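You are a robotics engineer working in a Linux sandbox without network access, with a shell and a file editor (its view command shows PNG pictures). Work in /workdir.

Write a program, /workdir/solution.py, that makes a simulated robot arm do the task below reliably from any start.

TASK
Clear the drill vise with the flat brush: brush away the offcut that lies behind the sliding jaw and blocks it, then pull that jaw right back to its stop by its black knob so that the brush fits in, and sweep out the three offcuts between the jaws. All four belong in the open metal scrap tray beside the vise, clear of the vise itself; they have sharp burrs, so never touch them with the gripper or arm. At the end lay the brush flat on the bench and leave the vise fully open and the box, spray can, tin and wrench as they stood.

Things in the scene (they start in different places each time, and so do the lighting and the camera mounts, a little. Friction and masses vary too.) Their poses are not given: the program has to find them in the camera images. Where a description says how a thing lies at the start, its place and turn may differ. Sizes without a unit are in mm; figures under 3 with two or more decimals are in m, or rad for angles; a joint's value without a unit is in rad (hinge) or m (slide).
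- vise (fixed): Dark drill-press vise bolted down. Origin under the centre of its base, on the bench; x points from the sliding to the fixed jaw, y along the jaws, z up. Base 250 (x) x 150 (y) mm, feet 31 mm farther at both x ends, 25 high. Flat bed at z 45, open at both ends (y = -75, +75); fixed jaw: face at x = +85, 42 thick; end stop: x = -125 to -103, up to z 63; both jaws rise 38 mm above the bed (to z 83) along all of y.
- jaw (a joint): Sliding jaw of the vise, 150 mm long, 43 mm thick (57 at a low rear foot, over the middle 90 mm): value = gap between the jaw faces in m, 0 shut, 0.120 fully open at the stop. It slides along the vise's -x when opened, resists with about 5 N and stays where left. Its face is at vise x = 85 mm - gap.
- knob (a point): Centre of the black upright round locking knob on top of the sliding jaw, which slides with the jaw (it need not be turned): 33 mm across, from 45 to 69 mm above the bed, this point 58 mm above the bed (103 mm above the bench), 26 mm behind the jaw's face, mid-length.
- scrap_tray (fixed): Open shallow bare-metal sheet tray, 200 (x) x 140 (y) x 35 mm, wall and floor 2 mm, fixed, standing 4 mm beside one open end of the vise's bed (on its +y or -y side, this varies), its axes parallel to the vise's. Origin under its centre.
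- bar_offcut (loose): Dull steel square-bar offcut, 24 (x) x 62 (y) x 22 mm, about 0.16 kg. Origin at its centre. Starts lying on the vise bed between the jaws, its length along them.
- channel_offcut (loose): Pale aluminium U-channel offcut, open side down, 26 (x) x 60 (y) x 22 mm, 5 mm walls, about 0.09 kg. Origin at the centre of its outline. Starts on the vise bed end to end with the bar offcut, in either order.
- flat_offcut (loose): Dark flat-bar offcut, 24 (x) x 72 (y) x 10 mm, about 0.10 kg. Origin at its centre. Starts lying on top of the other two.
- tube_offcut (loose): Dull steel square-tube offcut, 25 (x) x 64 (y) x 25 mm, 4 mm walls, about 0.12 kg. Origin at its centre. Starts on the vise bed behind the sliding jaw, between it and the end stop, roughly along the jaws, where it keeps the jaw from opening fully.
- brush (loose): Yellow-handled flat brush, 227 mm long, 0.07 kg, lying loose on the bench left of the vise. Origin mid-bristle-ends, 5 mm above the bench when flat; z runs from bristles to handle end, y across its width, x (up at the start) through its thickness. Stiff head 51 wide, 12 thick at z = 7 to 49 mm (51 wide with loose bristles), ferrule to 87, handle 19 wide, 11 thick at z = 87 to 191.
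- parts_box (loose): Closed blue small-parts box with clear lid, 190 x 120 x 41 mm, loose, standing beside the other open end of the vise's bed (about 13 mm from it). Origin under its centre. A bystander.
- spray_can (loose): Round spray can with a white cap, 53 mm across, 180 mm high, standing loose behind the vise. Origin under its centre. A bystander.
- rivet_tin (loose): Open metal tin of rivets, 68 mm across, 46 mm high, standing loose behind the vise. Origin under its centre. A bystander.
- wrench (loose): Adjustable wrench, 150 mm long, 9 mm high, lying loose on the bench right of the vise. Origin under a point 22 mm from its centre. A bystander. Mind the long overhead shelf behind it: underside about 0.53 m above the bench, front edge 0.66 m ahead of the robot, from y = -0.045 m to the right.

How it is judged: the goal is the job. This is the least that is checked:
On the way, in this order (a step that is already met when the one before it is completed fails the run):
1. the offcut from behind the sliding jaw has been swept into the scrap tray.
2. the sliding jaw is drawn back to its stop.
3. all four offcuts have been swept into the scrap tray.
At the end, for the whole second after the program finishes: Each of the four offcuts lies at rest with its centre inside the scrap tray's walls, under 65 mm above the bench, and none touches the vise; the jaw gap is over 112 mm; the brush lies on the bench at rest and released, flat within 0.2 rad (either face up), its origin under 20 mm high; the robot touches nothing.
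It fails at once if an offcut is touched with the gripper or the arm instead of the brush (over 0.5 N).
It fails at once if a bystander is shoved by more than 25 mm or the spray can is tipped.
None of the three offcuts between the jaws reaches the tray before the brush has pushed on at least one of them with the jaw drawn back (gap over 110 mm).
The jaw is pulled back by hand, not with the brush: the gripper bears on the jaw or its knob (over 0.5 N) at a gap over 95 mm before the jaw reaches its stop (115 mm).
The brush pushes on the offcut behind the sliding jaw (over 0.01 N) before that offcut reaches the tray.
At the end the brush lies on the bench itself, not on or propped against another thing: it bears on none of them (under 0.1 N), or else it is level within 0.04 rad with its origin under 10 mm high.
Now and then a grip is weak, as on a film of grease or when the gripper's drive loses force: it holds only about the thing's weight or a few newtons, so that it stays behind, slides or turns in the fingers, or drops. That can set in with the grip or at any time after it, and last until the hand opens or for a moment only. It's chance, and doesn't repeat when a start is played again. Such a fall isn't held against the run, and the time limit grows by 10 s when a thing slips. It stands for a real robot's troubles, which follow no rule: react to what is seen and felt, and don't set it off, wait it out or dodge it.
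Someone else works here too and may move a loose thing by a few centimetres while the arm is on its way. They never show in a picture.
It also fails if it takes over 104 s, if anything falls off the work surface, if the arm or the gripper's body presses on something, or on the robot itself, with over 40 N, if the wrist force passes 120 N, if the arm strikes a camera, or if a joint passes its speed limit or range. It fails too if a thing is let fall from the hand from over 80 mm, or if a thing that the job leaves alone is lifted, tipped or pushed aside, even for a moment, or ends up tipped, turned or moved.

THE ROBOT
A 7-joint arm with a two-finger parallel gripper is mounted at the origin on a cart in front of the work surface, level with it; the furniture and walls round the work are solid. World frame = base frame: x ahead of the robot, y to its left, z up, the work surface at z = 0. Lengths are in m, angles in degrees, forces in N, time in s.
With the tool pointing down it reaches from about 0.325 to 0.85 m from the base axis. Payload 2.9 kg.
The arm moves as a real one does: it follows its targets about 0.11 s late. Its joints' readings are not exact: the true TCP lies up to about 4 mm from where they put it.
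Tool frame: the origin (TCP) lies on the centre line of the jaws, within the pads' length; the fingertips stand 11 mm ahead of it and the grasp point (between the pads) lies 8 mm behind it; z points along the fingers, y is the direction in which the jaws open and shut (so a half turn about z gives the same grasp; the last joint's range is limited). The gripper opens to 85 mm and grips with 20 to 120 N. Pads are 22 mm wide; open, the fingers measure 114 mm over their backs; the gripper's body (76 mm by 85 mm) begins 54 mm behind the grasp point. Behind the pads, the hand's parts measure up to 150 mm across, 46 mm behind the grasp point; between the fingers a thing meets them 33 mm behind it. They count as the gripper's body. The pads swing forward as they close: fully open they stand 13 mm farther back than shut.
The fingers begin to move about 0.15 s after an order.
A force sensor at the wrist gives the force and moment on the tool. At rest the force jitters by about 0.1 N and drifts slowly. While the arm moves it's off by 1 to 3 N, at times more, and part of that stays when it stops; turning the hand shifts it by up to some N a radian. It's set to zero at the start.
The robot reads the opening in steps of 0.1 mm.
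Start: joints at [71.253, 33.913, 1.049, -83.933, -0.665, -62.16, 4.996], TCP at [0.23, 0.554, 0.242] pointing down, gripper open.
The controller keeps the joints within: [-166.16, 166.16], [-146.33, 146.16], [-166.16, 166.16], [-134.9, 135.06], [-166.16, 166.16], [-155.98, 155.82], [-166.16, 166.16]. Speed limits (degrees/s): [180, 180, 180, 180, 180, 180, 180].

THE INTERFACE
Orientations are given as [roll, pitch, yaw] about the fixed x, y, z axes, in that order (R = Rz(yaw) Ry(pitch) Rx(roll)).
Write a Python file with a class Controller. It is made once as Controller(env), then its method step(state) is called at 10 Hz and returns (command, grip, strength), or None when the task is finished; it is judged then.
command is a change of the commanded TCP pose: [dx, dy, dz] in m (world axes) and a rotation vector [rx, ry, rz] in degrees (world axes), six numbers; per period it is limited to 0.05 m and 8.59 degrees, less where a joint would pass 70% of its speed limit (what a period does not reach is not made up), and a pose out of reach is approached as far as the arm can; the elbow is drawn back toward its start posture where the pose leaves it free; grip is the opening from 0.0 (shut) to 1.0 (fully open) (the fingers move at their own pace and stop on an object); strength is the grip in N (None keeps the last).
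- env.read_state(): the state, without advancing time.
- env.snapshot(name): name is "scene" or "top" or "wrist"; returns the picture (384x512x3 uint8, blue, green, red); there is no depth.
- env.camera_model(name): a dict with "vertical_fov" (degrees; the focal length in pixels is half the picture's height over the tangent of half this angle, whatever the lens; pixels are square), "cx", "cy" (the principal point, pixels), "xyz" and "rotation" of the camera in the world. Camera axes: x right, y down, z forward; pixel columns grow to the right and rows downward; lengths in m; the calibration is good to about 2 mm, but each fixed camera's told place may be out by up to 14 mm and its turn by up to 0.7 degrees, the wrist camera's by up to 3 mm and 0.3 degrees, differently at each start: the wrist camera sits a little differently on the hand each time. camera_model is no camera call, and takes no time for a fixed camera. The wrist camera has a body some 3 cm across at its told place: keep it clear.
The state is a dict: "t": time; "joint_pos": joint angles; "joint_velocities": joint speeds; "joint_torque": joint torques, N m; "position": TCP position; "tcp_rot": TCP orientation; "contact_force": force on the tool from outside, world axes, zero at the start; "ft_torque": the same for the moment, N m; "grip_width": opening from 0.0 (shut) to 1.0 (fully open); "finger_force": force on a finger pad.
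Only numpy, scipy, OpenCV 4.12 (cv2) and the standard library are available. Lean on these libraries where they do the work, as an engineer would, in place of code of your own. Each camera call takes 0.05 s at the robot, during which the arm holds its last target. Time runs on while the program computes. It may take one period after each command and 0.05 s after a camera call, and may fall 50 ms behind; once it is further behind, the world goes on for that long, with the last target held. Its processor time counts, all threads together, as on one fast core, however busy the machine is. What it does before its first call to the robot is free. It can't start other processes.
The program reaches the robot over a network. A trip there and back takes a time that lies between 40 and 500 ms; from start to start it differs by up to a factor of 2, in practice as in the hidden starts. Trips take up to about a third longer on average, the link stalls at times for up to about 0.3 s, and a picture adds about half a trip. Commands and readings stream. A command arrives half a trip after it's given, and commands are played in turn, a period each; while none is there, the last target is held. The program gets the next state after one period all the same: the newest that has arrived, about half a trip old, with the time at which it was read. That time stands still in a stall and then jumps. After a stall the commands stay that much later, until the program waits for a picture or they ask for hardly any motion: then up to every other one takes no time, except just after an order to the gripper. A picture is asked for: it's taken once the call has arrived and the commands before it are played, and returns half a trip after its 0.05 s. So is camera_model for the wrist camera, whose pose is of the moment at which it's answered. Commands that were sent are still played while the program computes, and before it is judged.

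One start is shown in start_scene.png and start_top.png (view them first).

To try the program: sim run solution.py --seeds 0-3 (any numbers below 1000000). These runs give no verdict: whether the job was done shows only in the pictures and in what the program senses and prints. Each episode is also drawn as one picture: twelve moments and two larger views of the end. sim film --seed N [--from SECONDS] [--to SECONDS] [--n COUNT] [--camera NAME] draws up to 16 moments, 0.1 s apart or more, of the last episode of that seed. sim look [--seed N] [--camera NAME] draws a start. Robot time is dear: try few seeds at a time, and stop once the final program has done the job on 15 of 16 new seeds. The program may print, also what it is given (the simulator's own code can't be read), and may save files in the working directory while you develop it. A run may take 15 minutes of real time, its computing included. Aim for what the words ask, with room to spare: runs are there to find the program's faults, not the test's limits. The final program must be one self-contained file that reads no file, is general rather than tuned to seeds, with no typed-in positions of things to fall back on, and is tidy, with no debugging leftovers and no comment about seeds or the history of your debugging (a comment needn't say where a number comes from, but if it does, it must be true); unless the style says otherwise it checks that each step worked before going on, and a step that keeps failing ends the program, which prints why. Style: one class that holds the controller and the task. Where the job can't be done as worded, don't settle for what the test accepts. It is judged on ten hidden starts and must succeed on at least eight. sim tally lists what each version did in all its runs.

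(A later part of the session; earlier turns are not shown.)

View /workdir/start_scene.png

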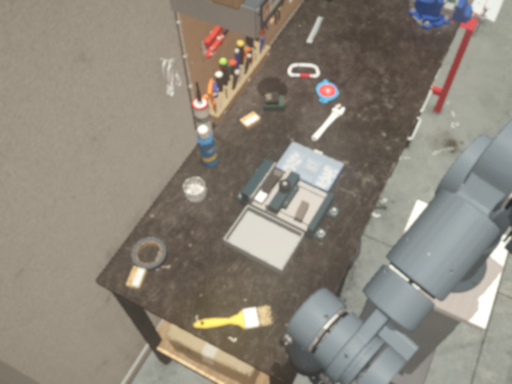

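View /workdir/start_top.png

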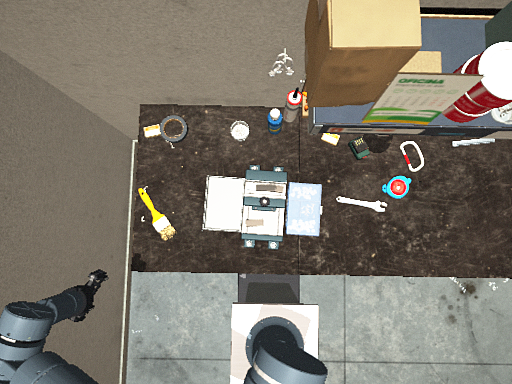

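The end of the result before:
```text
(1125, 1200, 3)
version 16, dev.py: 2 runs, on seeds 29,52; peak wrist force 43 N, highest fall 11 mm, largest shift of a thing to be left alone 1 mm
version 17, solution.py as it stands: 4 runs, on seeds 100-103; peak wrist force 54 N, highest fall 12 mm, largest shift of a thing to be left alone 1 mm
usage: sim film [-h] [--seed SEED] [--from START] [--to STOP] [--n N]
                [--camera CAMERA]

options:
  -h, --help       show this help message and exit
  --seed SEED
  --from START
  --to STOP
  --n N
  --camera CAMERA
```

```bash
cd /workdir && cat > peaks.py <<'E'
import pickle,glob,sys,numpy as np
from types import SimpleNamespace
for f in sorted(glob.glob('d/run_*.pkl'))[-int(sys.argv[1]):]:
    log,_=pickle.load(open(f,'rb'))
    best={}
    for st,t,tag in log:
        F=np.array(st['contact_force']);n=np.linalg.norm(F)
        if n>best.get(tag,(0,))[0]: best[tag]=(n,st['t'],F.round(0))
    print(f)
    for k,v in sorted(best.items(),key=lambda kv:-kv[1][0])[:3]: print('   ',k,round(v[0]),round(v[1],1),v[2])
E
python3 peaks.py 5
sim film --seed 100 --from 54.2 --to 54.3 --n 1 --camera wrist; sim film --seed 101 --from 54.9 --to 55 --n 1 --camera wrist;  sim film --seed 102 --from 57.8 --to 57.9 --n 1 --camera wrist; sim film --seed 103 --from 58.9 --to 59 --n 1 --camera wrist
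```

```text
d/run_1799222279_500.pkl
    clear_lane/pick_brush/lay_brush/grip 60 50.3 [-15.  -5.  58.]
    open_jaw/pull_knob/move 35 76.8 [ 8.  5. 33.]
    open_jaw/pull_knob 28 78.2 [ 6.  3. 27.]
d/run_1799222592_582.pkl
    open_jaw/pull_knob/grip 30 35.7 [ 26. -10. -11.]
    clear_lane/pick_brush/grasp_brush/move 27 64.1 [-2.  3. 27.]
    open_jaw/pull_knob/move 21 33.8 [ 6. -3. 20.]
d/run_1799223161_503.pkl
    open_jaw/pull_knob/move 30 39.7 [ 7.  2. 29.]
    open_jaw/pull_knob/grip 26 41.6 [ 20.  -5. -16.]
    clear_lane/pick_brush/lay_brush/grip 15 12.6 [ 2.  4. 15.]
d/run_1799223354_568.pkl
    open_jaw/pull_knob 44 33.3 [ 29.  -4. -33.]
    open_jaw/pull_knob/grip 43 33.6 [ 29.  -3. -32.]
    open_jaw/pull_knob/move 25 33.1 [ 17.  -1. -18.]
d/run_1799223398_489.pkl
    open_jaw/pull_knob/move 28 32.9 [ 7.  3. 27.]
    open_jaw/pull_knob/grip 20 34.1 [ 10.  -2. -18.]
    clear_lane/pick_brush/grasp_brush/move 14 9.6 [ 2.  0. 14.]
picture: /workdir/pics/part_4_100.png
picture: /workdir/pics/part_5_101.png
picture: /workdir/pics/part_6_102.png
picture: /workdir/pics/part_7_103.png
```

```bash
cd /workdir && cat > endv.py <<'E'
import cv2,glob,sys,numpy as np
T=[]
for s in sys.argv[1:]:
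    f=sorted(glob.glob(f'pics/film_*_{s}.png'),key=lambda p:int(p.split('_')[1]))[-1]
    im=cv2.imread(f); top=im[675:,600:]
    a=cv2.resize(top[110:330,190:440],None,fx=2,fy=2,interpolation=cv2.INTER_CUBIC)
    p=sorted(glob.glob(f'pics/part_*_{s}.png'),key=lambda p:int(p.split('_')[1]))
    b=cv2.resize(cv2.imread(p[-1]),(587,440)) if p else np.zeros((440,587,3),np.uint8)
    c=cv2.resize(im[675:,:600],(587,440))[:,140:440]
    r=np.hstack([a,b,c]); cv2.putText(r,s,(5,25),0,0.9,(0,255,255),2); T.append(r)
cv2.imwrite('e.png',np.vstack(T))
E
python3 -c "
import cv2;print(cv2.imread('pics/part_4_100.png').shape)"; python3 endv.py 100 101 102 103
```

View /workdir/e.png

```text
(450, 1200, 3)
```

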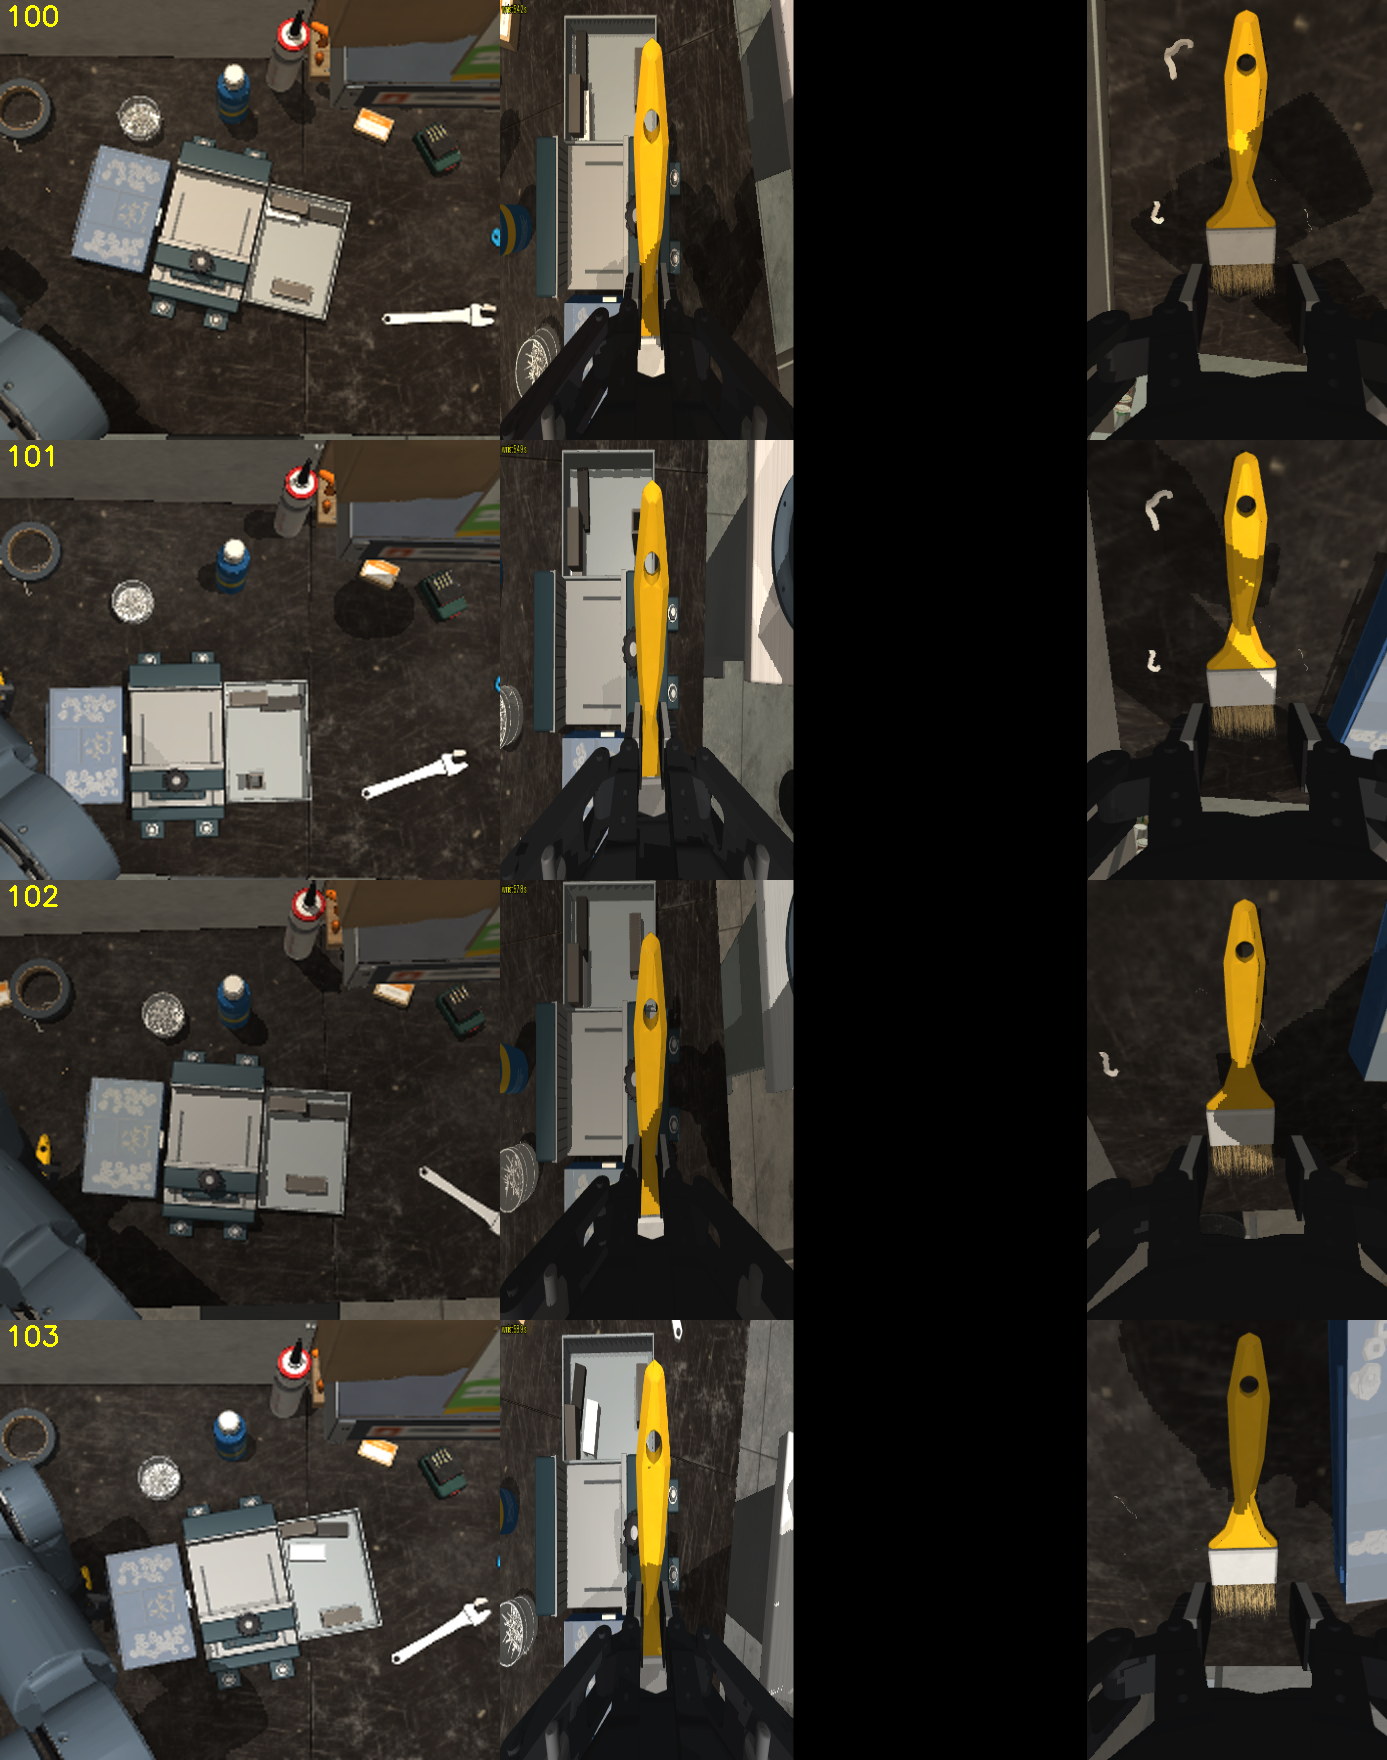

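```bash
cd /workdir && cat > endv.py <<'E'
import cv2,glob,sys,numpy as np
T=[]
for s in sys.argv[1:]:
    f=sorted(glob.glob(f'pics/film_*_{s}.png'),key=lambda p:int(p.split('_')[1]))[-1]
    im=cv2.imread(f); top=im[675:,600:]
    a=cv2.resize(top[110:330,190:440],None,fx=2,fy=2,interpolation=cv2.INTER_CUBIC)
    p=sorted(glob.glob(f'pics/part_*_{s}.png'),key=lambda p:int(p.split('_')[1]))
    w=cv2.imread(p[-1])[:,:600]
    b=cv2.resize(w[0:400,90:340],None,fx=2.2,fy=2.2,interpolation=cv2.INTER_CUBIC)
    b=np.hstack([b[:440],b[440:]])
    b=(255*(b/255.)**0.7).astype(np.uint8)
    c=cv2.resize(im[675:,:600],(587,440))[:,190:390]
    r=np.hstack([a,b,c]); cv2.putText(r,s,(5,25),0,0.9,(0,255,255),2); T.append(r)
cv2.imwrite('e.png',np.vstack(T))
E
python3 endv.py 100 101 102 103
```

View /workdir/e.png

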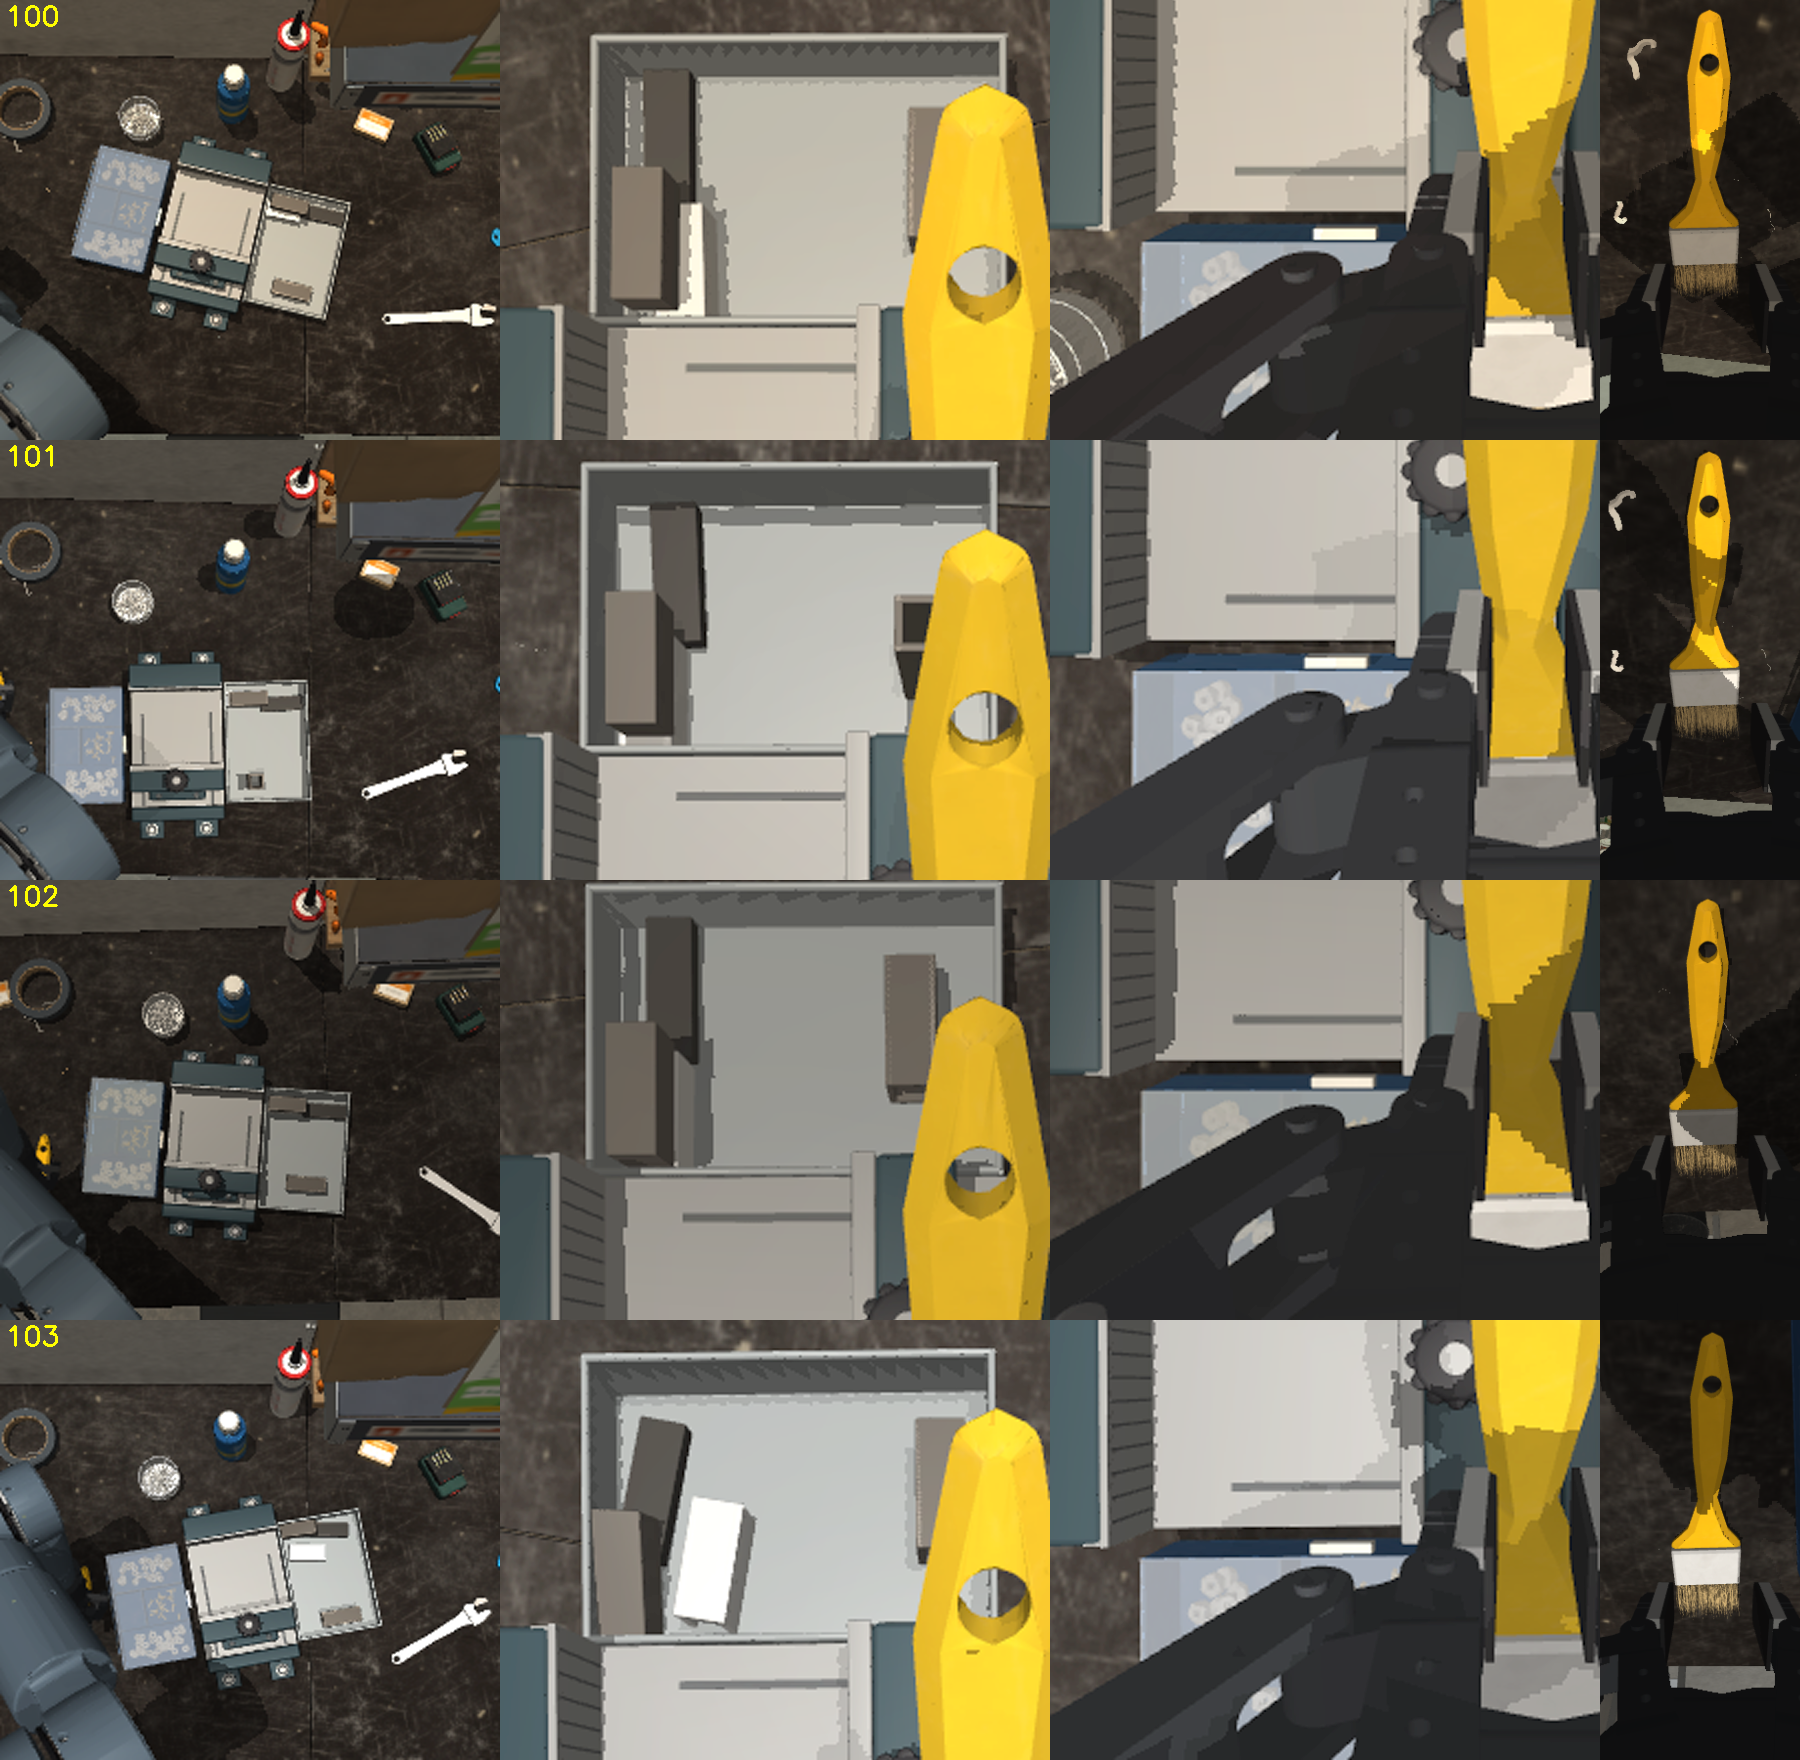

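```bash
cd /workdir && cat > batch.sh <<'E'
sim run solution.py --seeds $1 > out_$1.txt; grep -v drawn out_$1.txt
python3 - out_$1.txt <<'P'
import re,sys,subprocess
txt=open(sys.argv[1]).read(); seeds=[]
for m in re.finditer(r'seed (\d+): (.*?)(?=\nseed \d+[: ])',txt,re.S):
    ts=re.findall(r'\[ *([\d.]+) s\] Offcuts seen',m.group(2))
    t=float(ts[-1])-0.4 if ts else 5
    subprocess.run(f'sim film --seed {m.group(1)} --from {t} --to {t+0.1} --n 1 --camera wrist',shell=True,capture_output=True); seeds.append(m.group(1))
subprocess.run(['python3','endv.py']+seeds)
P
E
sh batch.sh 104-107
```

View /workdir/e.png

```text
seed 104: ran (84.25 s, 0.25 s of it while the program computed)
  peaks (forces smoothed over 0.04 s; joint_speed as a share of its limit): {'wrist_N': 40.66, 'joint_speed': 0.4}
  printed:
    [ 23.1 s] Offcuts seen behind the sliding jaw after stroke 1: 0.
    [ 36.5 s] The jaw is at its stop, with a gap of 119 mm.
    [ 41.5 s] The brush is not in the hand as needed; trying again.
    [ 47.4 s] The brush is not in the hand as needed; trying again.
    [ 53.2 s] The brush is not in the hand as needed; trying again.
    [ 58.9 s] The brush is not in the hand as needed; trying again.
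    [ 64.7 s] The brush is not in the hand as needed; trying again.
    [ 70.5 s] The brush is not in the hand as needed; trying again.
    [ 76.4 s] The brush is not in the hand as needed; trying again.
    [ 81.5 s] The brush is not in the hand as needed; trying again.
    [ 82.8 s] Stopped: the brush cannot be picked up.
seed 105: ran (60.18 s, 0.22 s of it while the program computed)
  peaks (forces smoothed over 0.04 s; joint_speed as a share of its limit): {'wrist_N': 31.18, 'joint_speed': 0.5}; upsets: ['brush was moved 29 mm at 4.2 s']
  printed:
    [ 22.9 s] Offcuts seen behind the sliding jaw after stroke 1: 0.
    [ 36.0 s] The jaw is at its stop, with a gap of 119 mm.
    [ 54.2 s] Offcuts seen between the jaws after stroke 1: 0.
    [ 58.8 s] Done: the bed is clear, the vise is open and the brush lies on the bench.
seed 106: ran (59.36 s, 0.17 s of it while the program computed)
  peaks (forces smoothed over 0.04 s; joint_speed as a share of its limit): {'wrist_N': 24.9, 'joint_speed': 0.48}
  printed:
    [ 23.0 s] Offcuts seen behind the sliding jaw after stroke 1: 0.
    [ 35.3 s] The jaw is at its stop, with a gap of 120 mm.
    [ 53.3 s] Offcuts seen between the jaws after stroke 1: 0.
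    [ 58.0 s] Done: the bed is clear, the vise is open and the brush lies on the bench.
seed 107: ran (59.29 s, 0.2 s of it while the program computed)
  peaks (forces smoothed over 0.04 s; joint_speed as a share of its limit): {'wrist_N': 51.89, 'joint_speed': 0.65}
  printed:
    [ 21.9 s] Offcuts seen behind the sliding jaw after stroke 1: 0.
    [ 36.0 s] The jaw is at its stop, with a gap of 120 mm.
    [ 53.8 s] Offcuts seen between the jaws after stroke 1: 0.
    [ 57.9 s] Done: the bed is clear, the vise is open and the brush lies on the bench.
4 run
```

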